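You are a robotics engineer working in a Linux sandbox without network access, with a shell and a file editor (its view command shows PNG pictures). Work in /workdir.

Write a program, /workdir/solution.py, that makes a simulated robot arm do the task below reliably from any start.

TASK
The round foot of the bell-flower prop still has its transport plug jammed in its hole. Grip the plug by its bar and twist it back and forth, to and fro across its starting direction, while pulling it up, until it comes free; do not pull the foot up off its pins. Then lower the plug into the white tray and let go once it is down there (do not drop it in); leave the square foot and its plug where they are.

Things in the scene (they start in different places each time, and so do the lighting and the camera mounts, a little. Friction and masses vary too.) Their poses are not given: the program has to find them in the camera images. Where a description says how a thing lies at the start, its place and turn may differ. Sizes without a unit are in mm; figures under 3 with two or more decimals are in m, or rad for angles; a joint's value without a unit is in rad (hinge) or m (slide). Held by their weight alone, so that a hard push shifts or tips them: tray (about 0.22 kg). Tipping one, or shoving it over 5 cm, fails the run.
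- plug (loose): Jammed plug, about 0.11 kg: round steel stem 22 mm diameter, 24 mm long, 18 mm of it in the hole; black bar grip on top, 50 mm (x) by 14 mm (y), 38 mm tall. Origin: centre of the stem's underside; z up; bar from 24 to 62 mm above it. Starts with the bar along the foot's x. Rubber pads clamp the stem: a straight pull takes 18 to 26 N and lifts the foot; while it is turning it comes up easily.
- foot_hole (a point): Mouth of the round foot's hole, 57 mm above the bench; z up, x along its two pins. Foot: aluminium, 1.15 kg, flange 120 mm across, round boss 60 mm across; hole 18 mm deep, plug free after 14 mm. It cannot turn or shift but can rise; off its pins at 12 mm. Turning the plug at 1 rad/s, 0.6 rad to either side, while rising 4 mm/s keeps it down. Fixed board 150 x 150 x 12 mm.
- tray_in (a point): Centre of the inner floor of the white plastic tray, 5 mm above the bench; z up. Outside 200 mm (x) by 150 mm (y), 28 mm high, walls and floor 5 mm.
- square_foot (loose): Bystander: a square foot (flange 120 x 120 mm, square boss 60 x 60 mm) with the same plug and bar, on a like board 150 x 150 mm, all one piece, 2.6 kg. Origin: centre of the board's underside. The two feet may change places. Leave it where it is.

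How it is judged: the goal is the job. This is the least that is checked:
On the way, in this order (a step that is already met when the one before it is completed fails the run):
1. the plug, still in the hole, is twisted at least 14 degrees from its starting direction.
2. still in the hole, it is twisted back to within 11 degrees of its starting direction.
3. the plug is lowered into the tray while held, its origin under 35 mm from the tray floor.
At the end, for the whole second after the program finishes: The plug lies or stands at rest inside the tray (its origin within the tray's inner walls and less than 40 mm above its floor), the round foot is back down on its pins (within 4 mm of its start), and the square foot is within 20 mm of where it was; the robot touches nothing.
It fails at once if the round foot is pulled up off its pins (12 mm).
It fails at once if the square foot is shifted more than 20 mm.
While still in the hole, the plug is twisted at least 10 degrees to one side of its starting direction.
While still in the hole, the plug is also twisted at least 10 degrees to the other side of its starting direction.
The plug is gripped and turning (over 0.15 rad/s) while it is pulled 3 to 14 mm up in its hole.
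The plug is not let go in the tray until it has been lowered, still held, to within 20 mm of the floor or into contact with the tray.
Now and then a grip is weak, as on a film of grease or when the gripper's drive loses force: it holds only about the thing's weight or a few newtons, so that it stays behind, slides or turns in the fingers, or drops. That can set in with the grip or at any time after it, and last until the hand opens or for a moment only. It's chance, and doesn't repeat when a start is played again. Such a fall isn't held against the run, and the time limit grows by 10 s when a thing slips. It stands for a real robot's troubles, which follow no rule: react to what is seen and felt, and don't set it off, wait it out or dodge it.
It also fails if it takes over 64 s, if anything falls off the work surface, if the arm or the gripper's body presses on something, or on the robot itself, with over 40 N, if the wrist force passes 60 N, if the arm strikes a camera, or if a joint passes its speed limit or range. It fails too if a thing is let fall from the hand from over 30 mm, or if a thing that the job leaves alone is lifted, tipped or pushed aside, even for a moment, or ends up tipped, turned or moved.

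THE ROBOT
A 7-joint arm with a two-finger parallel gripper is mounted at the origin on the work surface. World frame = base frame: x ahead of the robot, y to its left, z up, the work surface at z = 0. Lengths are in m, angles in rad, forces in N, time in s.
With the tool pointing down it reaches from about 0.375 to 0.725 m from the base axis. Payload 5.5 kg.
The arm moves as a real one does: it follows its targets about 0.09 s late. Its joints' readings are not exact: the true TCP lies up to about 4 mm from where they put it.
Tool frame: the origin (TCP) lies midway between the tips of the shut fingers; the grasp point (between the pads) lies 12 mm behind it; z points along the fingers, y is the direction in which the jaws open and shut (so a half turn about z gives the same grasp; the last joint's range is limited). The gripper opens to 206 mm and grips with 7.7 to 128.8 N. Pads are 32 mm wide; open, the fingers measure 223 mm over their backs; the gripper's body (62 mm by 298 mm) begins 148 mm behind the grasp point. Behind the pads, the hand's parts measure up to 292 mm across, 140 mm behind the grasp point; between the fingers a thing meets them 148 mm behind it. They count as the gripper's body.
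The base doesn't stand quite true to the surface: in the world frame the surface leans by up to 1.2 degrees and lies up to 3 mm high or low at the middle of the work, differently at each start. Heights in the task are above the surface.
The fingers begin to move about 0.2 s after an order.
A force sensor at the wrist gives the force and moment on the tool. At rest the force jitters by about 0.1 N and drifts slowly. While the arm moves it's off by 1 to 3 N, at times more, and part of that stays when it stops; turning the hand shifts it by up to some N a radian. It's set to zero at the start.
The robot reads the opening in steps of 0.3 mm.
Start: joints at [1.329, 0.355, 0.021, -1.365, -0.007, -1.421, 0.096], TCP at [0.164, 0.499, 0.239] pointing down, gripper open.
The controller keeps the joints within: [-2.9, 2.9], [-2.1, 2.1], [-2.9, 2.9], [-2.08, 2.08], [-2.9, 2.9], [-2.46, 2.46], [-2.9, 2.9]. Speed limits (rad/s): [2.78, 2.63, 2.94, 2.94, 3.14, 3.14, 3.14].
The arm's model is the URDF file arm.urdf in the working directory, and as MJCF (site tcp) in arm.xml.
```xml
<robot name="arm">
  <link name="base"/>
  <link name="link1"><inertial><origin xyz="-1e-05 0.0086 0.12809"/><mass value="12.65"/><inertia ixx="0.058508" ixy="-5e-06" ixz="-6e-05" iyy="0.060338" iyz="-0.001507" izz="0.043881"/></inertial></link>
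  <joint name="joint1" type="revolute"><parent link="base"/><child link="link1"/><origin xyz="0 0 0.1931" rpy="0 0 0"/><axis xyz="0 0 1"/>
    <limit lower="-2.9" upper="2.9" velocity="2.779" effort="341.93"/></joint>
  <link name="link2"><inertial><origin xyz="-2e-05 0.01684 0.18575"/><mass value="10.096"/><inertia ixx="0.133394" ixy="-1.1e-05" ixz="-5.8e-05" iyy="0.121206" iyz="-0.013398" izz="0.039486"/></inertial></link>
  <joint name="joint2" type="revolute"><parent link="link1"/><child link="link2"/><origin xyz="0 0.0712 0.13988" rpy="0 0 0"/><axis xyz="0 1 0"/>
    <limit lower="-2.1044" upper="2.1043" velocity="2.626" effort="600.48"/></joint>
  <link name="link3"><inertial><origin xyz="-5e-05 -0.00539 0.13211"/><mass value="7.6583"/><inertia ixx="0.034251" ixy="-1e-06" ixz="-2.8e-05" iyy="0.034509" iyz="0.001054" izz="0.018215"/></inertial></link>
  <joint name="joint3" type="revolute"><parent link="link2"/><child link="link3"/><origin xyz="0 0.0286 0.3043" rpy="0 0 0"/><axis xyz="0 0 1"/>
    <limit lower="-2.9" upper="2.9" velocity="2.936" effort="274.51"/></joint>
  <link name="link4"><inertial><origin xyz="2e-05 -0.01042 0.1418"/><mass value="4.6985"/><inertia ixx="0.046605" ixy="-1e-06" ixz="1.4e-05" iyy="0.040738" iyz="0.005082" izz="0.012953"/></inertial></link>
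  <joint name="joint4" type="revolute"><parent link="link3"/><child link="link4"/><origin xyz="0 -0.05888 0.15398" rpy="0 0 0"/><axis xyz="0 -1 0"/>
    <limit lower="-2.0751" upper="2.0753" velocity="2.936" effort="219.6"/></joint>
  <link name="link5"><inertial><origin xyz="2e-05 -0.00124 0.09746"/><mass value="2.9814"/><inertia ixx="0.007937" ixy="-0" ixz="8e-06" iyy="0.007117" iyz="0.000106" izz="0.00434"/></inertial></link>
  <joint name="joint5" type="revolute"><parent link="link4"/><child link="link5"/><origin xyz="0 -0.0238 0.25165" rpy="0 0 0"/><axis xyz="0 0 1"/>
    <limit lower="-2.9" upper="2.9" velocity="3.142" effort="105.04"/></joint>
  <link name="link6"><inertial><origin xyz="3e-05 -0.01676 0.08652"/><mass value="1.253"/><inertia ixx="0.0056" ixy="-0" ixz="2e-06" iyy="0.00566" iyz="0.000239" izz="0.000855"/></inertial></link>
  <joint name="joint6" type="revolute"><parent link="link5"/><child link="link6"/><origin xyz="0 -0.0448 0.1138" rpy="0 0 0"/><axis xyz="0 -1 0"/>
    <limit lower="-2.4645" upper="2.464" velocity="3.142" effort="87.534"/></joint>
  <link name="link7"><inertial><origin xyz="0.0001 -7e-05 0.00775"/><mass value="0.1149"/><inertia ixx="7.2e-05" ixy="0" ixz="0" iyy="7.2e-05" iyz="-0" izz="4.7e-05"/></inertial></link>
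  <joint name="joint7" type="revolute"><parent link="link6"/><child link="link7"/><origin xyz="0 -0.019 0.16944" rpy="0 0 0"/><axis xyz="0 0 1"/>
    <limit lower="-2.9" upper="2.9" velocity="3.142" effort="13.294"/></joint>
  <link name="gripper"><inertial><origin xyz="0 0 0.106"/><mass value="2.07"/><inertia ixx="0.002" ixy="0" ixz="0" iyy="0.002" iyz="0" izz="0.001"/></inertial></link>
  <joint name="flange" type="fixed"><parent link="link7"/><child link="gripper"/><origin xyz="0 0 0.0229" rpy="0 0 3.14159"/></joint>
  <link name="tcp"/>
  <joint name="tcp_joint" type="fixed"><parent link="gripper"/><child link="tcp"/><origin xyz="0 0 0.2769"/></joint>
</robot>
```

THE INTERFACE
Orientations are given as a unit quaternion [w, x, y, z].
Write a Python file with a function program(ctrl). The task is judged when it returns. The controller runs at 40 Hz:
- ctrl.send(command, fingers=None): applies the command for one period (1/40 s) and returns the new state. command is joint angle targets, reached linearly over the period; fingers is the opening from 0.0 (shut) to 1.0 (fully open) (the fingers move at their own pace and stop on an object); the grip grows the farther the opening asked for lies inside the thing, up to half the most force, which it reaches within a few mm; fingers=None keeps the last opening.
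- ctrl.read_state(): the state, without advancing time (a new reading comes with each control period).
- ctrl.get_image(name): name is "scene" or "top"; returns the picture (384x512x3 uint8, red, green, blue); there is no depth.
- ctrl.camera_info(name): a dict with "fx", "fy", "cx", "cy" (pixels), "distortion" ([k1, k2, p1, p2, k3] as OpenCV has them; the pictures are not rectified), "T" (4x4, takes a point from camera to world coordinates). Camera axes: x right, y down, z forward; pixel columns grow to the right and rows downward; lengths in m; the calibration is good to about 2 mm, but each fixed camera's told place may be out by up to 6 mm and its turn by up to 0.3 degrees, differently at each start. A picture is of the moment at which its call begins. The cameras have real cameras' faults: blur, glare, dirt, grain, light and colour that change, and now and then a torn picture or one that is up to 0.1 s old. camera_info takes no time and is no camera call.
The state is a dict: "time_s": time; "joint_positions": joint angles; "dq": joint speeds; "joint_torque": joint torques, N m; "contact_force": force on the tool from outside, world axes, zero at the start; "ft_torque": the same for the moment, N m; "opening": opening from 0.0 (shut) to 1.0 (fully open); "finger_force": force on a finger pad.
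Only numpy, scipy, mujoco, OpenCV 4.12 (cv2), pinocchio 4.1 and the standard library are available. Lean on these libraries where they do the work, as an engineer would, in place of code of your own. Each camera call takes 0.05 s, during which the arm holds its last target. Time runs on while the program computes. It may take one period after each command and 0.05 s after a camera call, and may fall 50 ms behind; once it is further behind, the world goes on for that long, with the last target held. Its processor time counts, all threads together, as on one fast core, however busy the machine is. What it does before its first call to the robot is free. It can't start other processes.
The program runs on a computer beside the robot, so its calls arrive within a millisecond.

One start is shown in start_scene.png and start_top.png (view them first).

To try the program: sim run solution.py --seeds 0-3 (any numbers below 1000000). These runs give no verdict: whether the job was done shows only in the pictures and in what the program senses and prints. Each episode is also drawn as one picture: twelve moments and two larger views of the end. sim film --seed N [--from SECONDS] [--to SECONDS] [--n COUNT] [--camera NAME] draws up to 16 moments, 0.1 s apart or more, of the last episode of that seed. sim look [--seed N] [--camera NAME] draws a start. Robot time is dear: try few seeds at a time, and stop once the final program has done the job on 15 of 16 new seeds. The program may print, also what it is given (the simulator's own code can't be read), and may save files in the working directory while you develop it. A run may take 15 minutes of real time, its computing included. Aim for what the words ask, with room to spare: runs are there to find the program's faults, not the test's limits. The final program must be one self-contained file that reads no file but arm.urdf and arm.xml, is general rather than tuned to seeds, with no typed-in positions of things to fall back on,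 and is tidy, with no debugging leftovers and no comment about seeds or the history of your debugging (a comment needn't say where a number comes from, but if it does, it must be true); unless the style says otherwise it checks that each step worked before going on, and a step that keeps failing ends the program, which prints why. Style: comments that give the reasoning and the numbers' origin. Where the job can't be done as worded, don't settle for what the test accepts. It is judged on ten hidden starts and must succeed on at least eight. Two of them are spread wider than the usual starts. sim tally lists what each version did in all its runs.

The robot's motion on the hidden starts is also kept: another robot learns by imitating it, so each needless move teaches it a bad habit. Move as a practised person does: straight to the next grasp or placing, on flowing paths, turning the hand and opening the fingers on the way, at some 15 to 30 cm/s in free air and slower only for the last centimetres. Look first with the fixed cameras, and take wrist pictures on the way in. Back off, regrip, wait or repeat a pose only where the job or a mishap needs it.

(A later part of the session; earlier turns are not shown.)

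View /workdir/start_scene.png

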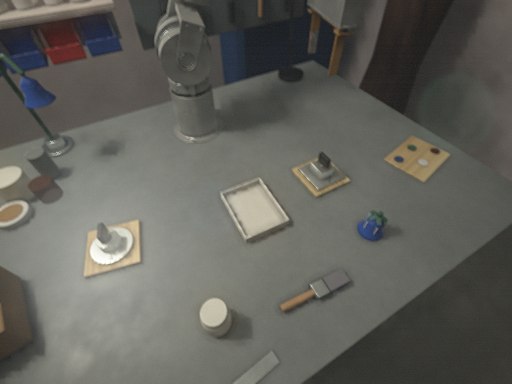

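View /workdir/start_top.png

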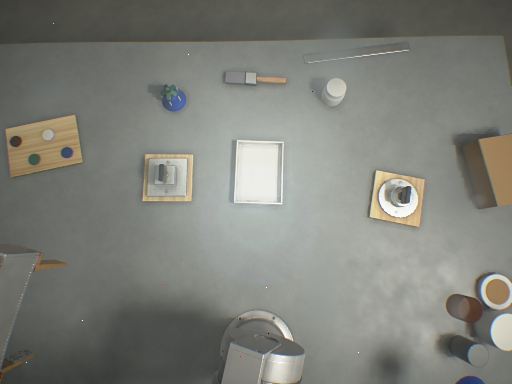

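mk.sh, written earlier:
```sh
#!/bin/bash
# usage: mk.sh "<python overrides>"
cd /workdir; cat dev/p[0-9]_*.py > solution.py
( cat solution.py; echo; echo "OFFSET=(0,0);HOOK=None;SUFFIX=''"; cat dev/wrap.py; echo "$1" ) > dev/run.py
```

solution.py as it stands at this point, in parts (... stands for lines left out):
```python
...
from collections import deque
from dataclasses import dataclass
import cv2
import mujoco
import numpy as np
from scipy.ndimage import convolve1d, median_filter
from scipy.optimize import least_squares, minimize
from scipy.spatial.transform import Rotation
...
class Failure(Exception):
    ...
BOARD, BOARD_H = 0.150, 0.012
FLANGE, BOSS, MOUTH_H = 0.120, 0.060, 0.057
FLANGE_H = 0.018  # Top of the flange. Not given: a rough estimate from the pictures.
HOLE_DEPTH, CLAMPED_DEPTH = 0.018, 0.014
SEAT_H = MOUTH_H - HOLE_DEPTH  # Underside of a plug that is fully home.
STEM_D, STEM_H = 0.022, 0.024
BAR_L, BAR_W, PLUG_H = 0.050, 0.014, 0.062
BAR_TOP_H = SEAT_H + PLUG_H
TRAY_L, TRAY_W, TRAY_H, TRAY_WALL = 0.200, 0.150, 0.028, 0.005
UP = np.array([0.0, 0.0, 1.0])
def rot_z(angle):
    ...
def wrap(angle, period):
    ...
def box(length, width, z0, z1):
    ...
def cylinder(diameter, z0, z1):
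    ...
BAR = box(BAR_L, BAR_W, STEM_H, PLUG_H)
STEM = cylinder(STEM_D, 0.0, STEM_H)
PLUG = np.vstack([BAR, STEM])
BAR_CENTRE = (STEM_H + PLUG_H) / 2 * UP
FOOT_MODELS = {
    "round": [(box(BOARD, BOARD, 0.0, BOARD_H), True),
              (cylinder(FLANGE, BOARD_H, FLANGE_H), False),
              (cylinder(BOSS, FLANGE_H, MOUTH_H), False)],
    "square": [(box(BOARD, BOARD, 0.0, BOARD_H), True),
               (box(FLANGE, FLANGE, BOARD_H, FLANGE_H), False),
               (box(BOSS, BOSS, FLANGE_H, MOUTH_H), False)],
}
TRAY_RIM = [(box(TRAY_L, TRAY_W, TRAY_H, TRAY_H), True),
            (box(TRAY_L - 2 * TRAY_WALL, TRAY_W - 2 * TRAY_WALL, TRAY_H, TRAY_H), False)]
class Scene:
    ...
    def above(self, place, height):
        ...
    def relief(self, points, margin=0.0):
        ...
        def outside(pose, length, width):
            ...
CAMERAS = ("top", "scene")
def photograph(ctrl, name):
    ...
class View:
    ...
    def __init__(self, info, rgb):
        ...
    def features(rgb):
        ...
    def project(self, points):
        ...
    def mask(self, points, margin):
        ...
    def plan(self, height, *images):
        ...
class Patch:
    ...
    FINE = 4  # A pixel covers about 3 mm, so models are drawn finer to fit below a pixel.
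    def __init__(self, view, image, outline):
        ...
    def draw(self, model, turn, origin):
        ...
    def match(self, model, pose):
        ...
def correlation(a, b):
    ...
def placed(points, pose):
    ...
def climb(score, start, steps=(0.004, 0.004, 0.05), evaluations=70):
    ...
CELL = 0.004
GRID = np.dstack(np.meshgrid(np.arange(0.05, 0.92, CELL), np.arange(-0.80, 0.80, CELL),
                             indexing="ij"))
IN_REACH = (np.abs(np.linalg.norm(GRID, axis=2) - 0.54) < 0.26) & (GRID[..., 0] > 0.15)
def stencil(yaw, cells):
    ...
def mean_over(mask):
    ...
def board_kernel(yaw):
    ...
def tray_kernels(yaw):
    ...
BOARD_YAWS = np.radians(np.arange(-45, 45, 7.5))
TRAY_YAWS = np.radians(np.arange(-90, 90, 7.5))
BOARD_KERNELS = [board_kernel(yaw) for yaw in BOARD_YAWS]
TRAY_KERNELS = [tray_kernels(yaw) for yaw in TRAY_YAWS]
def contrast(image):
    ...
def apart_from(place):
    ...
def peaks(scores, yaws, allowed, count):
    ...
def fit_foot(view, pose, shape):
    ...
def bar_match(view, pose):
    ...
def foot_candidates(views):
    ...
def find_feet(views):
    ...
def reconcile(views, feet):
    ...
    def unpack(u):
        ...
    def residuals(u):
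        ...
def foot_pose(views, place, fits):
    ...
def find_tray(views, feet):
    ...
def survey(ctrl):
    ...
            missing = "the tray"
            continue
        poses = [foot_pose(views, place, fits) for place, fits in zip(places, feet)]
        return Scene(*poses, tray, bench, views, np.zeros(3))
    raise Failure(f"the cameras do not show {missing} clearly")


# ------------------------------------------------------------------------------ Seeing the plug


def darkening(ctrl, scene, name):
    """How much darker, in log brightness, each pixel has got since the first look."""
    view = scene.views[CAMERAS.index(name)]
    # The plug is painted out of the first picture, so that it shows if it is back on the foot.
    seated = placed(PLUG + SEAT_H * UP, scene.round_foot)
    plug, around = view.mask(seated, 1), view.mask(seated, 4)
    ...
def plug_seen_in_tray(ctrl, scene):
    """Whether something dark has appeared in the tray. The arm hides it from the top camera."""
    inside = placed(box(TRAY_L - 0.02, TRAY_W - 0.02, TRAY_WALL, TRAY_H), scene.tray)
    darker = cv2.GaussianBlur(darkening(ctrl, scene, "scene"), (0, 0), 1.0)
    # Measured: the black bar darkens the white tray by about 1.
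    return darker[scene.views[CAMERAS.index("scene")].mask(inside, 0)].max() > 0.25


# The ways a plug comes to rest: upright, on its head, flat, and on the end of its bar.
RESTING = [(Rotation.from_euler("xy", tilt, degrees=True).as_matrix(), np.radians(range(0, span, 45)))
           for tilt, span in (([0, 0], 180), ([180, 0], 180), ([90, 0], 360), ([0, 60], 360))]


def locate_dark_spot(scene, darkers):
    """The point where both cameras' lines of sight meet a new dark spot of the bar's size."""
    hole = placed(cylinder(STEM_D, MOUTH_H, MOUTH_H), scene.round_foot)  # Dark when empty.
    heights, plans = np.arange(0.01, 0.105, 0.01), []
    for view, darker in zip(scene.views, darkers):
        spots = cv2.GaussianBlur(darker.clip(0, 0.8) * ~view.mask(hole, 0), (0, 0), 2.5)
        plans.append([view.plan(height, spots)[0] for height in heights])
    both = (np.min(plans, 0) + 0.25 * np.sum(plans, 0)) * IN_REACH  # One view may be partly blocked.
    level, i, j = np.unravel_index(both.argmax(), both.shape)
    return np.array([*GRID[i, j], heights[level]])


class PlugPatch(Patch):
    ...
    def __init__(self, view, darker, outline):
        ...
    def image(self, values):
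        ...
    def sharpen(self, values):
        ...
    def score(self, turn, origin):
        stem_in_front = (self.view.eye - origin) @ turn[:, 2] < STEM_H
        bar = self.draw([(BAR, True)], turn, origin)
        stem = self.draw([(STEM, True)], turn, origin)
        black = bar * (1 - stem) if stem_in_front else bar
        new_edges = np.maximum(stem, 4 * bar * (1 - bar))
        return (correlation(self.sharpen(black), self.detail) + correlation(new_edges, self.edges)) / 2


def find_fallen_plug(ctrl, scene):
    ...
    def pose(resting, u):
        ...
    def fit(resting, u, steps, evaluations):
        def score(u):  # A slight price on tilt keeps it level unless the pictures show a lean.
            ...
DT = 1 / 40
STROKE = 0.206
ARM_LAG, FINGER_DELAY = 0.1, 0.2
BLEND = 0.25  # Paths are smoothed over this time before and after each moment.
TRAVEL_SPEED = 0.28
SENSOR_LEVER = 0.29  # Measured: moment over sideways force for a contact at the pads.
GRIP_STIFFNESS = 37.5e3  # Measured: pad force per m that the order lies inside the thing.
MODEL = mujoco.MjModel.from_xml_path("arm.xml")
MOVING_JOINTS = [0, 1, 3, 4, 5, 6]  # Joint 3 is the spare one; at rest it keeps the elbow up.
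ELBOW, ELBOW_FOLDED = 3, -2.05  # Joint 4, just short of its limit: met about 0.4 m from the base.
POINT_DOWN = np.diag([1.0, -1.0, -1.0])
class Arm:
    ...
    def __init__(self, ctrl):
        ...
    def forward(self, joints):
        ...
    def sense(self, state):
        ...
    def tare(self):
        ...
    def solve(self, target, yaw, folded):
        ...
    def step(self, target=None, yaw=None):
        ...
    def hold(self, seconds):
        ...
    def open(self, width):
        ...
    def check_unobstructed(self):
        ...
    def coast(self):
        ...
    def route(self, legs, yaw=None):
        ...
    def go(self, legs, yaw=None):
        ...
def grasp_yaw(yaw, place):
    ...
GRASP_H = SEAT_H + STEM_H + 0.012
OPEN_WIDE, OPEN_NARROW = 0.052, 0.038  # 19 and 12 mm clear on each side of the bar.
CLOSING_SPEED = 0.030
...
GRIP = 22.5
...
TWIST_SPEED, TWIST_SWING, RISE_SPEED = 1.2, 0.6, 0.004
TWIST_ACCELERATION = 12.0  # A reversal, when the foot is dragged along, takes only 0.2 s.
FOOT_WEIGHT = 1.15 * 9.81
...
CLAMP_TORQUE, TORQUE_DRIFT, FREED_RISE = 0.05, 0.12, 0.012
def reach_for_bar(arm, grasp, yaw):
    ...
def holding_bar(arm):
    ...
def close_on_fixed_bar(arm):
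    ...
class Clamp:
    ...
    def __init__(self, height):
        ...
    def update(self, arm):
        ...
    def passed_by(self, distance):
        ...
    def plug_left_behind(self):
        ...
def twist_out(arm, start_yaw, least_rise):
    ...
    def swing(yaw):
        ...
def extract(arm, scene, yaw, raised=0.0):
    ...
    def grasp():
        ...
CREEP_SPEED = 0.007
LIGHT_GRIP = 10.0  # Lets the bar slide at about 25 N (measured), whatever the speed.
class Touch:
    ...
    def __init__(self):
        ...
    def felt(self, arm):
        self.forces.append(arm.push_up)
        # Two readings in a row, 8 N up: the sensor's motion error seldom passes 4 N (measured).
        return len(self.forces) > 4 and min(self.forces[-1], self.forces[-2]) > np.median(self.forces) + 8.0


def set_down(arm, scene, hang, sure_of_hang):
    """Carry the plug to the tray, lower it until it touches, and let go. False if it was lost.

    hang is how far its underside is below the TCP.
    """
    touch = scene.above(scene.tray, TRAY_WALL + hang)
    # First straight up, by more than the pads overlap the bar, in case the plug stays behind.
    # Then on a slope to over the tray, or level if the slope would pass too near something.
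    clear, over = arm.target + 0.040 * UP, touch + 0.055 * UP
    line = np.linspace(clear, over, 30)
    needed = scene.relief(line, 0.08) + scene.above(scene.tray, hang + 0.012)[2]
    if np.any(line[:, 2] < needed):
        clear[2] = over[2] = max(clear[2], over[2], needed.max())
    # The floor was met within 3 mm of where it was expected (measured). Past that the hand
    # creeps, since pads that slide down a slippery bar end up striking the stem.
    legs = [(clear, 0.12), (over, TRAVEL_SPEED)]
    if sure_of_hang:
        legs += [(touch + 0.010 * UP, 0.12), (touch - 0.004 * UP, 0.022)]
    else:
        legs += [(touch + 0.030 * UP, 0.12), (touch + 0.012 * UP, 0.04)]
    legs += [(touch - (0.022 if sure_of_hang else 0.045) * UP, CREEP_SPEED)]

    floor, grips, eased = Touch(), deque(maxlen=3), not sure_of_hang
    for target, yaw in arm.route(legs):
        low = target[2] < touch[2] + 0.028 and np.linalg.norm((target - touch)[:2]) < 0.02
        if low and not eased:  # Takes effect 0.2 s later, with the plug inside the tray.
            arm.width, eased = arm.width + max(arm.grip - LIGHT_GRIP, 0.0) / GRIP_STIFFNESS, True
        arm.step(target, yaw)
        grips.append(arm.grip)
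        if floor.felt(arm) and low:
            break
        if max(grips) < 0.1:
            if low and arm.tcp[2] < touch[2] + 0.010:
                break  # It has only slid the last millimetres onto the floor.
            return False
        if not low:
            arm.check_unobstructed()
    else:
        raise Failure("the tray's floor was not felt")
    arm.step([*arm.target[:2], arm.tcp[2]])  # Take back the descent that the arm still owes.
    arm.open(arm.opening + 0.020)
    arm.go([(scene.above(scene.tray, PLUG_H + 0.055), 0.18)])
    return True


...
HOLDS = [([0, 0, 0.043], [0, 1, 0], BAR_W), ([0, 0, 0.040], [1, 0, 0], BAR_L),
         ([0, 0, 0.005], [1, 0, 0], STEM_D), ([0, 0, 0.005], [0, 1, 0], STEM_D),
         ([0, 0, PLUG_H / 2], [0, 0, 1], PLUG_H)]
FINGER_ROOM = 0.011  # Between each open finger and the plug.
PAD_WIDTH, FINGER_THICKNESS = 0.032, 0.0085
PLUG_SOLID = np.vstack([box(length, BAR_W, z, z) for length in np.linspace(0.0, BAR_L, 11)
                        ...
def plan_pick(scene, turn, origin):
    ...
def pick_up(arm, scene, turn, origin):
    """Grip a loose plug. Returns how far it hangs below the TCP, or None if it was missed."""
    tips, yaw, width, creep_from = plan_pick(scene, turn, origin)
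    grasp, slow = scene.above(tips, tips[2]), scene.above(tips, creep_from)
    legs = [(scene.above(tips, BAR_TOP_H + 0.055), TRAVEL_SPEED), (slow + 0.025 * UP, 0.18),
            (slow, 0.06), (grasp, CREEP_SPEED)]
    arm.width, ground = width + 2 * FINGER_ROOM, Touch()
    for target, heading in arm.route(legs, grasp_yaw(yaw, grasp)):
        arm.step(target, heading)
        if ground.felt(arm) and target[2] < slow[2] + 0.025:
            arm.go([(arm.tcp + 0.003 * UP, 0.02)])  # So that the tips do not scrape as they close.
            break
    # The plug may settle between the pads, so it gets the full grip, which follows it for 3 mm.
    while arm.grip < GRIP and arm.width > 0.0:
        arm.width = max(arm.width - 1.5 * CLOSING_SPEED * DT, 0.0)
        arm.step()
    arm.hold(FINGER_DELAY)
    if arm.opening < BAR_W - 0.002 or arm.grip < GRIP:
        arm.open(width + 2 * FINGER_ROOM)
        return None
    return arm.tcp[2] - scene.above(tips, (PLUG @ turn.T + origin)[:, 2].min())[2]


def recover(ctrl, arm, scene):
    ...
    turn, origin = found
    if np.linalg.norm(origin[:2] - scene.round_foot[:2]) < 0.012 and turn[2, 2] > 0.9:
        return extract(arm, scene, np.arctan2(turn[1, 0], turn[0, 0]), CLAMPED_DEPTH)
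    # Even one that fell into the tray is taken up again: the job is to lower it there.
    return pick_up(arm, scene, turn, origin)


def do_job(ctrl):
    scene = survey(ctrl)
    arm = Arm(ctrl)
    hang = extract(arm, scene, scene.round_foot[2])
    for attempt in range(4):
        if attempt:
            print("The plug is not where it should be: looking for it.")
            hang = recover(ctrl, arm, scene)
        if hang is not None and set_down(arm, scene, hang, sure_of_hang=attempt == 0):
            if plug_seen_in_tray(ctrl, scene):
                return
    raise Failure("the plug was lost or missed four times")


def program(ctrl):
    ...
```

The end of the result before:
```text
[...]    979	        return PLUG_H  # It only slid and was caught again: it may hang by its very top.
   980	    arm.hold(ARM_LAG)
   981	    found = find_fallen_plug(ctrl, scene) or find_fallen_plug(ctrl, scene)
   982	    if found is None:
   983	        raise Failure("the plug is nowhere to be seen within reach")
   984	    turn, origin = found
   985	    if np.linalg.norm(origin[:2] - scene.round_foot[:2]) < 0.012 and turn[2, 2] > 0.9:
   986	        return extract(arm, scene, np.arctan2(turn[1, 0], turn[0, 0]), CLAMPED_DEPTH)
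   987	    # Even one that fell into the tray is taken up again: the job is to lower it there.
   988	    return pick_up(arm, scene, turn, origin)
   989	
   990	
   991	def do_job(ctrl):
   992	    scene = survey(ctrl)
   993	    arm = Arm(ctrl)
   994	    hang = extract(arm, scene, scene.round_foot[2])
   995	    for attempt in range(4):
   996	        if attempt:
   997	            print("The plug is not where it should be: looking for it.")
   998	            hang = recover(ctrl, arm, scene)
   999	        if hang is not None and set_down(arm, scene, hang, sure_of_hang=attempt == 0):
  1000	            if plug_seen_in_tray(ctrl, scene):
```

```bash
cd /workdir; python3 - <<'E'
p='dev/p2_fallen.py';s=open(p).read()
s=s.replace('''# The ways a plug comes to rest: upright, on its head, flat, and on the end of its bar.
RESTING = [(Rotation.from_euler("xy", tilt, degrees=True).as_matrix(), np.radians(range(0, span, 45)))
''','''# The ways a plug comes to rest (upright, on its head, flat, on the end of its bar), each with
# the yaws from which to start a search.
RESTING = [(Rotation.from_euler("xy", tilt, degrees=True).as_matrix(),
            np.radians(range(0, span, 45)))
''')
s=s.replace("    both = (np.min(plans, 0) + 0.25 * np.sum(plans, 0)) * IN_REACH  # One view may be partly blocked.","    # The sum gets a say too, since a wall or the boss may hide part of it from one camera.\n    both = (np.min(plans, 0) + 0.25 * np.sum(plans, 0)) * IN_REACH")
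s=s.replace("        return (correlation(self.sharpen(black), self.detail) + correlation(new_edges, self.edges)) / 2","        return (correlation(self.sharpen(black), self.detail)\n                + correlation(new_edges, self.edges)) / 2")
s=s.replace("Seeing the plug\n\n\ndef","Seeing the plug\n\ndef")
open(p,'w').write(s)
p='dev/p4_job.py';s=open(p).read()
s=s.replace('''        return len(self.forces) > 4 and min(self.forces[-1], self.forces[-2]) > np.median(self.forces) + 8.0''','''        return min(list(self.forces)[-2:]) > np.median(self.forces) + 8.0''')
s=s.replace("    hang is how far its underside is below the TCP.\n","    hang is how far its underside is below the TCP. Unless that is sure, as it is after an\n    untroubled pull, the grip stays firm and the last centimetre is crept.\n")
s=s.replace("so it gets the full grip, which follows it for 3 mm.","so the order goes well inside it: the full grip.")
s=s.replace("def do_job(ctrl):","# ------------------------------------------------------------------------------ The job\n\ndef do_job(ctrl):")
open(p,'w').write(s)
E
cat >> dev/wrap.py <<'E'
_ffp,_pp=find_fallen_plug,plan_pick
def find_fallen_plug(c,sc):
    r=_ffp(c,sc);print('fallen',None if r is None else (r[0][:,2].round(2),r[1].round(3)));return r
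def plan_pick(*a):
    r=_pp(*a);print('pick',r);return r
E
cat > dev/stay.py <<'E'
SUFFIX='_drop3'
_sense=Arm.sense
def _fake(self,state):
    _sense(self,state)
    if _S.get('on') and _S.get('z') and self.tcp[2]<_S['z']+.026: self.grip,self.opening=22.,.014
Arm.sense=_fake
def HOOK(arm,name):
    if name=='twist_out' and 'z0' not in _S: _S['z0']=arm.tcp[2]
    if name=='twist_out' and 'z' not in _S and arm.tcp[2]>_S['z0']+.0125: _S.update(z=arm.tcp[2],on=1);print('EMULATED stays in mouth')
    if _S.get('on'):
        if arm.tcp[2]>_S['z']+.06: _S['on']=0
        else: arm.width=.024;_S['restore']=1
E
dev/mk.sh "$(cat dev/stay.py)"; awk 'length>100{print FNR": "length}' solution.py; sim run dev/run.py --seeds 6-7;  dev/mk.sh "WHEN=[18]
$(cat dev/drop.py)"; sim run dev/run.py --seeds 4
```

```text
seed 6: ran (26.54 s, 1.27 s of it while the program computed)
  peaks (forces smoothed over 0.04 s; joint_speed as a share of its limit): {'wrist_N': 20.06, 'joint_speed': 0.39}
  printed:
    round [ 0.453  0.276 -0.095] square [ 0.505 -0.319 -0.013] tray [ 0.585  0.042 -0.179]
    EMULATED stays in mouth
    The plug is not where it should be: looking for it.
    fallen (array([-0.09, -0.11,  0.99]), array([0.46 , 0.279, 0.059]))
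    The grip slipped while twisting.
    The plug is in the tray.
    key 33343
      reach_for_bar      t 0.8-3.4 side 1 Fz 2 move [ 290.  -223.4 -161.9]
      close_on_fixed_bar t 3.5-4.5 side 4 Fz 0 move [-1.5 -1.   0.5]
      twist_out          t 4.6-8.4 side 10 Fz 8 move [ 1.8  0.5 18.7] swing -0.58..0.59 minFz -14.7
      set_down           t 8.5-9.0 side 1 Fz 0 move [ 1.  -0.3 26.4]
      reach_for_bar      t 12.5-15.1 side 1 Fz 3 move [ 287.9 -224.  -153.8]
      close_on_fixed_bar t 15.2-16.2 side 0 Fz 1 move [-0.7 -0.7  0.7]
      twist_out          t 16.3-16.5 side 0 Fz -1 move [0.3 0.2 1.6] swing 0.00..0.15 minFz -1.8
      close_on_fixed_bar t 17.4-18.5 side 0 Fz 0 move [-0.7 -0.5  0.2]
      twist_out          t 18.5-19.5 side 0 Fz 0 move [-0.1 -0.2  7.5] swing 0.00..0.67 minFz -2.2
      set_down           t 19.5-23.9 side 4 Fz 20 move [ 132.2 -233.6  -57.1]
seed 7: ran (28.87 s, 1.32 s of it while the program computed)
  peaks (forces smoothed over 0.04 s; joint_speed as a share of its limit): {'wrist_N': 26.38, 'joint_speed': 0.38}
  printed:
    round [ 0.48  -0.273 -0.189] square [0.516 0.372 0.001] tray [ 0.434 -0.073  0.204]
    EMULATED stays in mouth
    The plug is not where it should be: looking for it.
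    fallen (array([ 0.78, -0.11,  0.61]), array([ 0.446, -0.273,  0.066]))
    pick (array([ 0.44992153, -0.27318464,  0.06      ]), np.float64(-0.2777726458315686), 0.022, np.float64(0.069))
    The plug is in the tray.
    key 47308
      reach_for_bar      t 0.8-5.4 side 1 Fz 2 move [ 315.9 -772.7 -165.2]
      close_on_fixed_bar t 5.5-6.6 side 7 Fz 1 move [-1.7  1.3  0.2]
      twist_out          t 6.6-10.3 side 10 Fz 8 move [ 1.2  0.4 19.4] swing -0.58..0.58 minFz -13.8
      set_down           t 10.4-10.9 side 0 Fz 1 move [-0.2 -0.3 26.2]
      pick_up            t 16.1-22.9 side 20 Fz 3 move [ 284.8 -770.6 -181.1]
      set_down           t 23.1-26.1 side 26 Fz 26 move [-15.8 198.9 -44.8]
seed 6 drawn, picture: /workdir/pics/film_69_6.png
seed 7 drawn, picture: /workdir/pics/film_69_7.png
2 run
seed 4: ran (25.26 s, 1.26 s of it while the program computed)
  peaks (forces smoothed over 0.04 s; joint_speed as a share of its limit): {'wrist_N': 12.99, 'joint_speed': 0.39}
  printed:
    round [ 0.495  0.245 -0.3  ] square [ 0.495 -0.334 -0.446] tray [0.617 0.042 0.183]
    INJECTED DROP 18
    The plug is not where it should be: looking for it.
    fallen (array([-0.18,  0.98, -0.1 ]), array([0.632, 0.23 , 0.013]))
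    pick (array([0.63085566, 0.23480296, 0.003     ]), np.float64(-4.526914356935247), 0.022, np.float64(0.012))
    The plug is in the tray.
    key 43865
      reach_for_bar      t 0.9-3.6 side 1 Fz 3 move [ 331.3 -254.1 -160.8]
      close_on_fixed_bar t 3.7-4.7 side 4 Fz 0 move [-0.6  0.8  1.4]
      twist_out          t 4.8-8.6 side 6 Fz 10 move [ 0.8 -1.7 19.6] swing -0.58..0.59 minFz -13.9
      set_down           t 8.6-9.3 side 2 Fz 2 move [14.2 -9.1 39.7]
      pick_up            t 13.1-18.7 side 1 Fz 3 move [ 467.1 -263.1 -233.2]
      set_down           t 18.9-22.5 side 3 Fz 11 move [ -14.3 -192.6    5.2]
seed 4 drawn, picture: /workdir/pics/film_70_4.png
1 run
```

View /workdir/pics/film_69_7.png

```bash
cd /workdir; python3 - <<'E'
import numpy as np
np.set_printoptions(precision=2,suppress=True,linewidth=200)
L=np.load('data/log_33343.npy');m=(L[:,0]>16.1)&(L[:,0]<16.6);print(np.c_[L[m,0],L[m][:,[6,11]]*1e3,L[m,12]])
E
python3 dev/plot.py data/log_47308.npy 21.5 26.5
```

View /workdir/dev/out/plot.png

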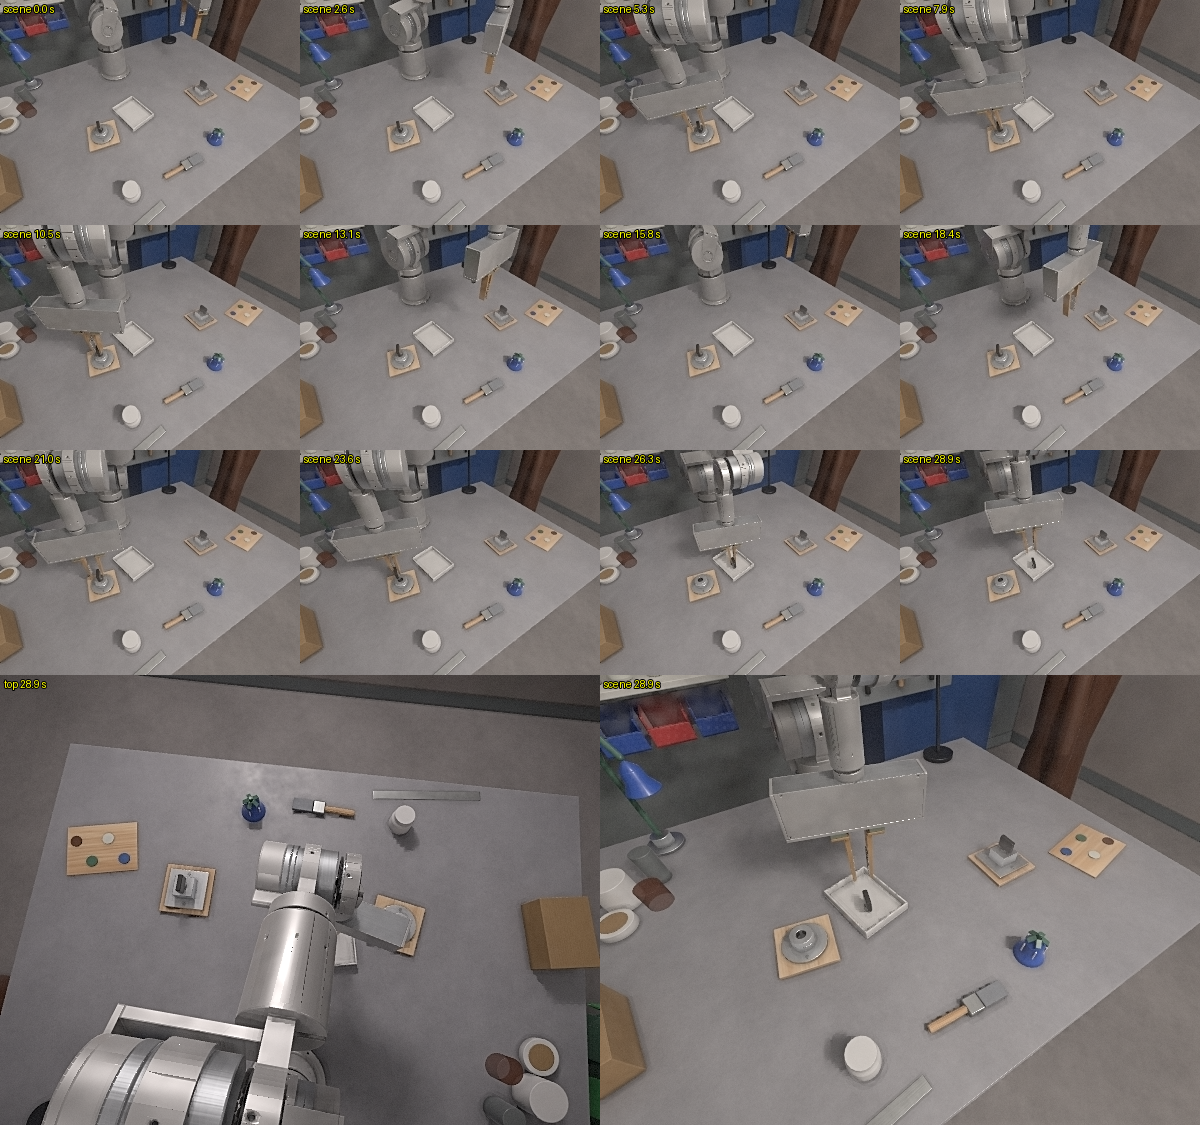

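```text
[[16.12 13.4  16.72  0.18]
 [16.14 13.4  15.79  0.18]
 [16.17 13.4  15.17  0.18]
 [16.19 13.4  14.55  1.33]
 [16.22 13.4  13.93  4.07]
 [16.24 13.4  13.93 20.46]
 [16.27 13.4  13.93 23.04]
 [16.29 13.4  13.93 23.35]
 [16.32 13.4  13.93 23.39]
 [16.34 13.4  13.93 23.39]
 [16.37 13.4  13.93 23.39]
 [16.39 13.4  13.93 23.44]
 [16.42 13.4  13.93 23.4 ]
 [16.44 13.4  13.93 14.5 ]
 [16.47 13.4  13.93 11.85]
 [16.49 13.4  13.93 11.07]
 [16.52 38.   13.93 10.82]
 [16.54 38.   13.93 10.74]
 [16.57 38.   13.93 10.71]
 [16.59 38.   13.93 10.7 ]]
```

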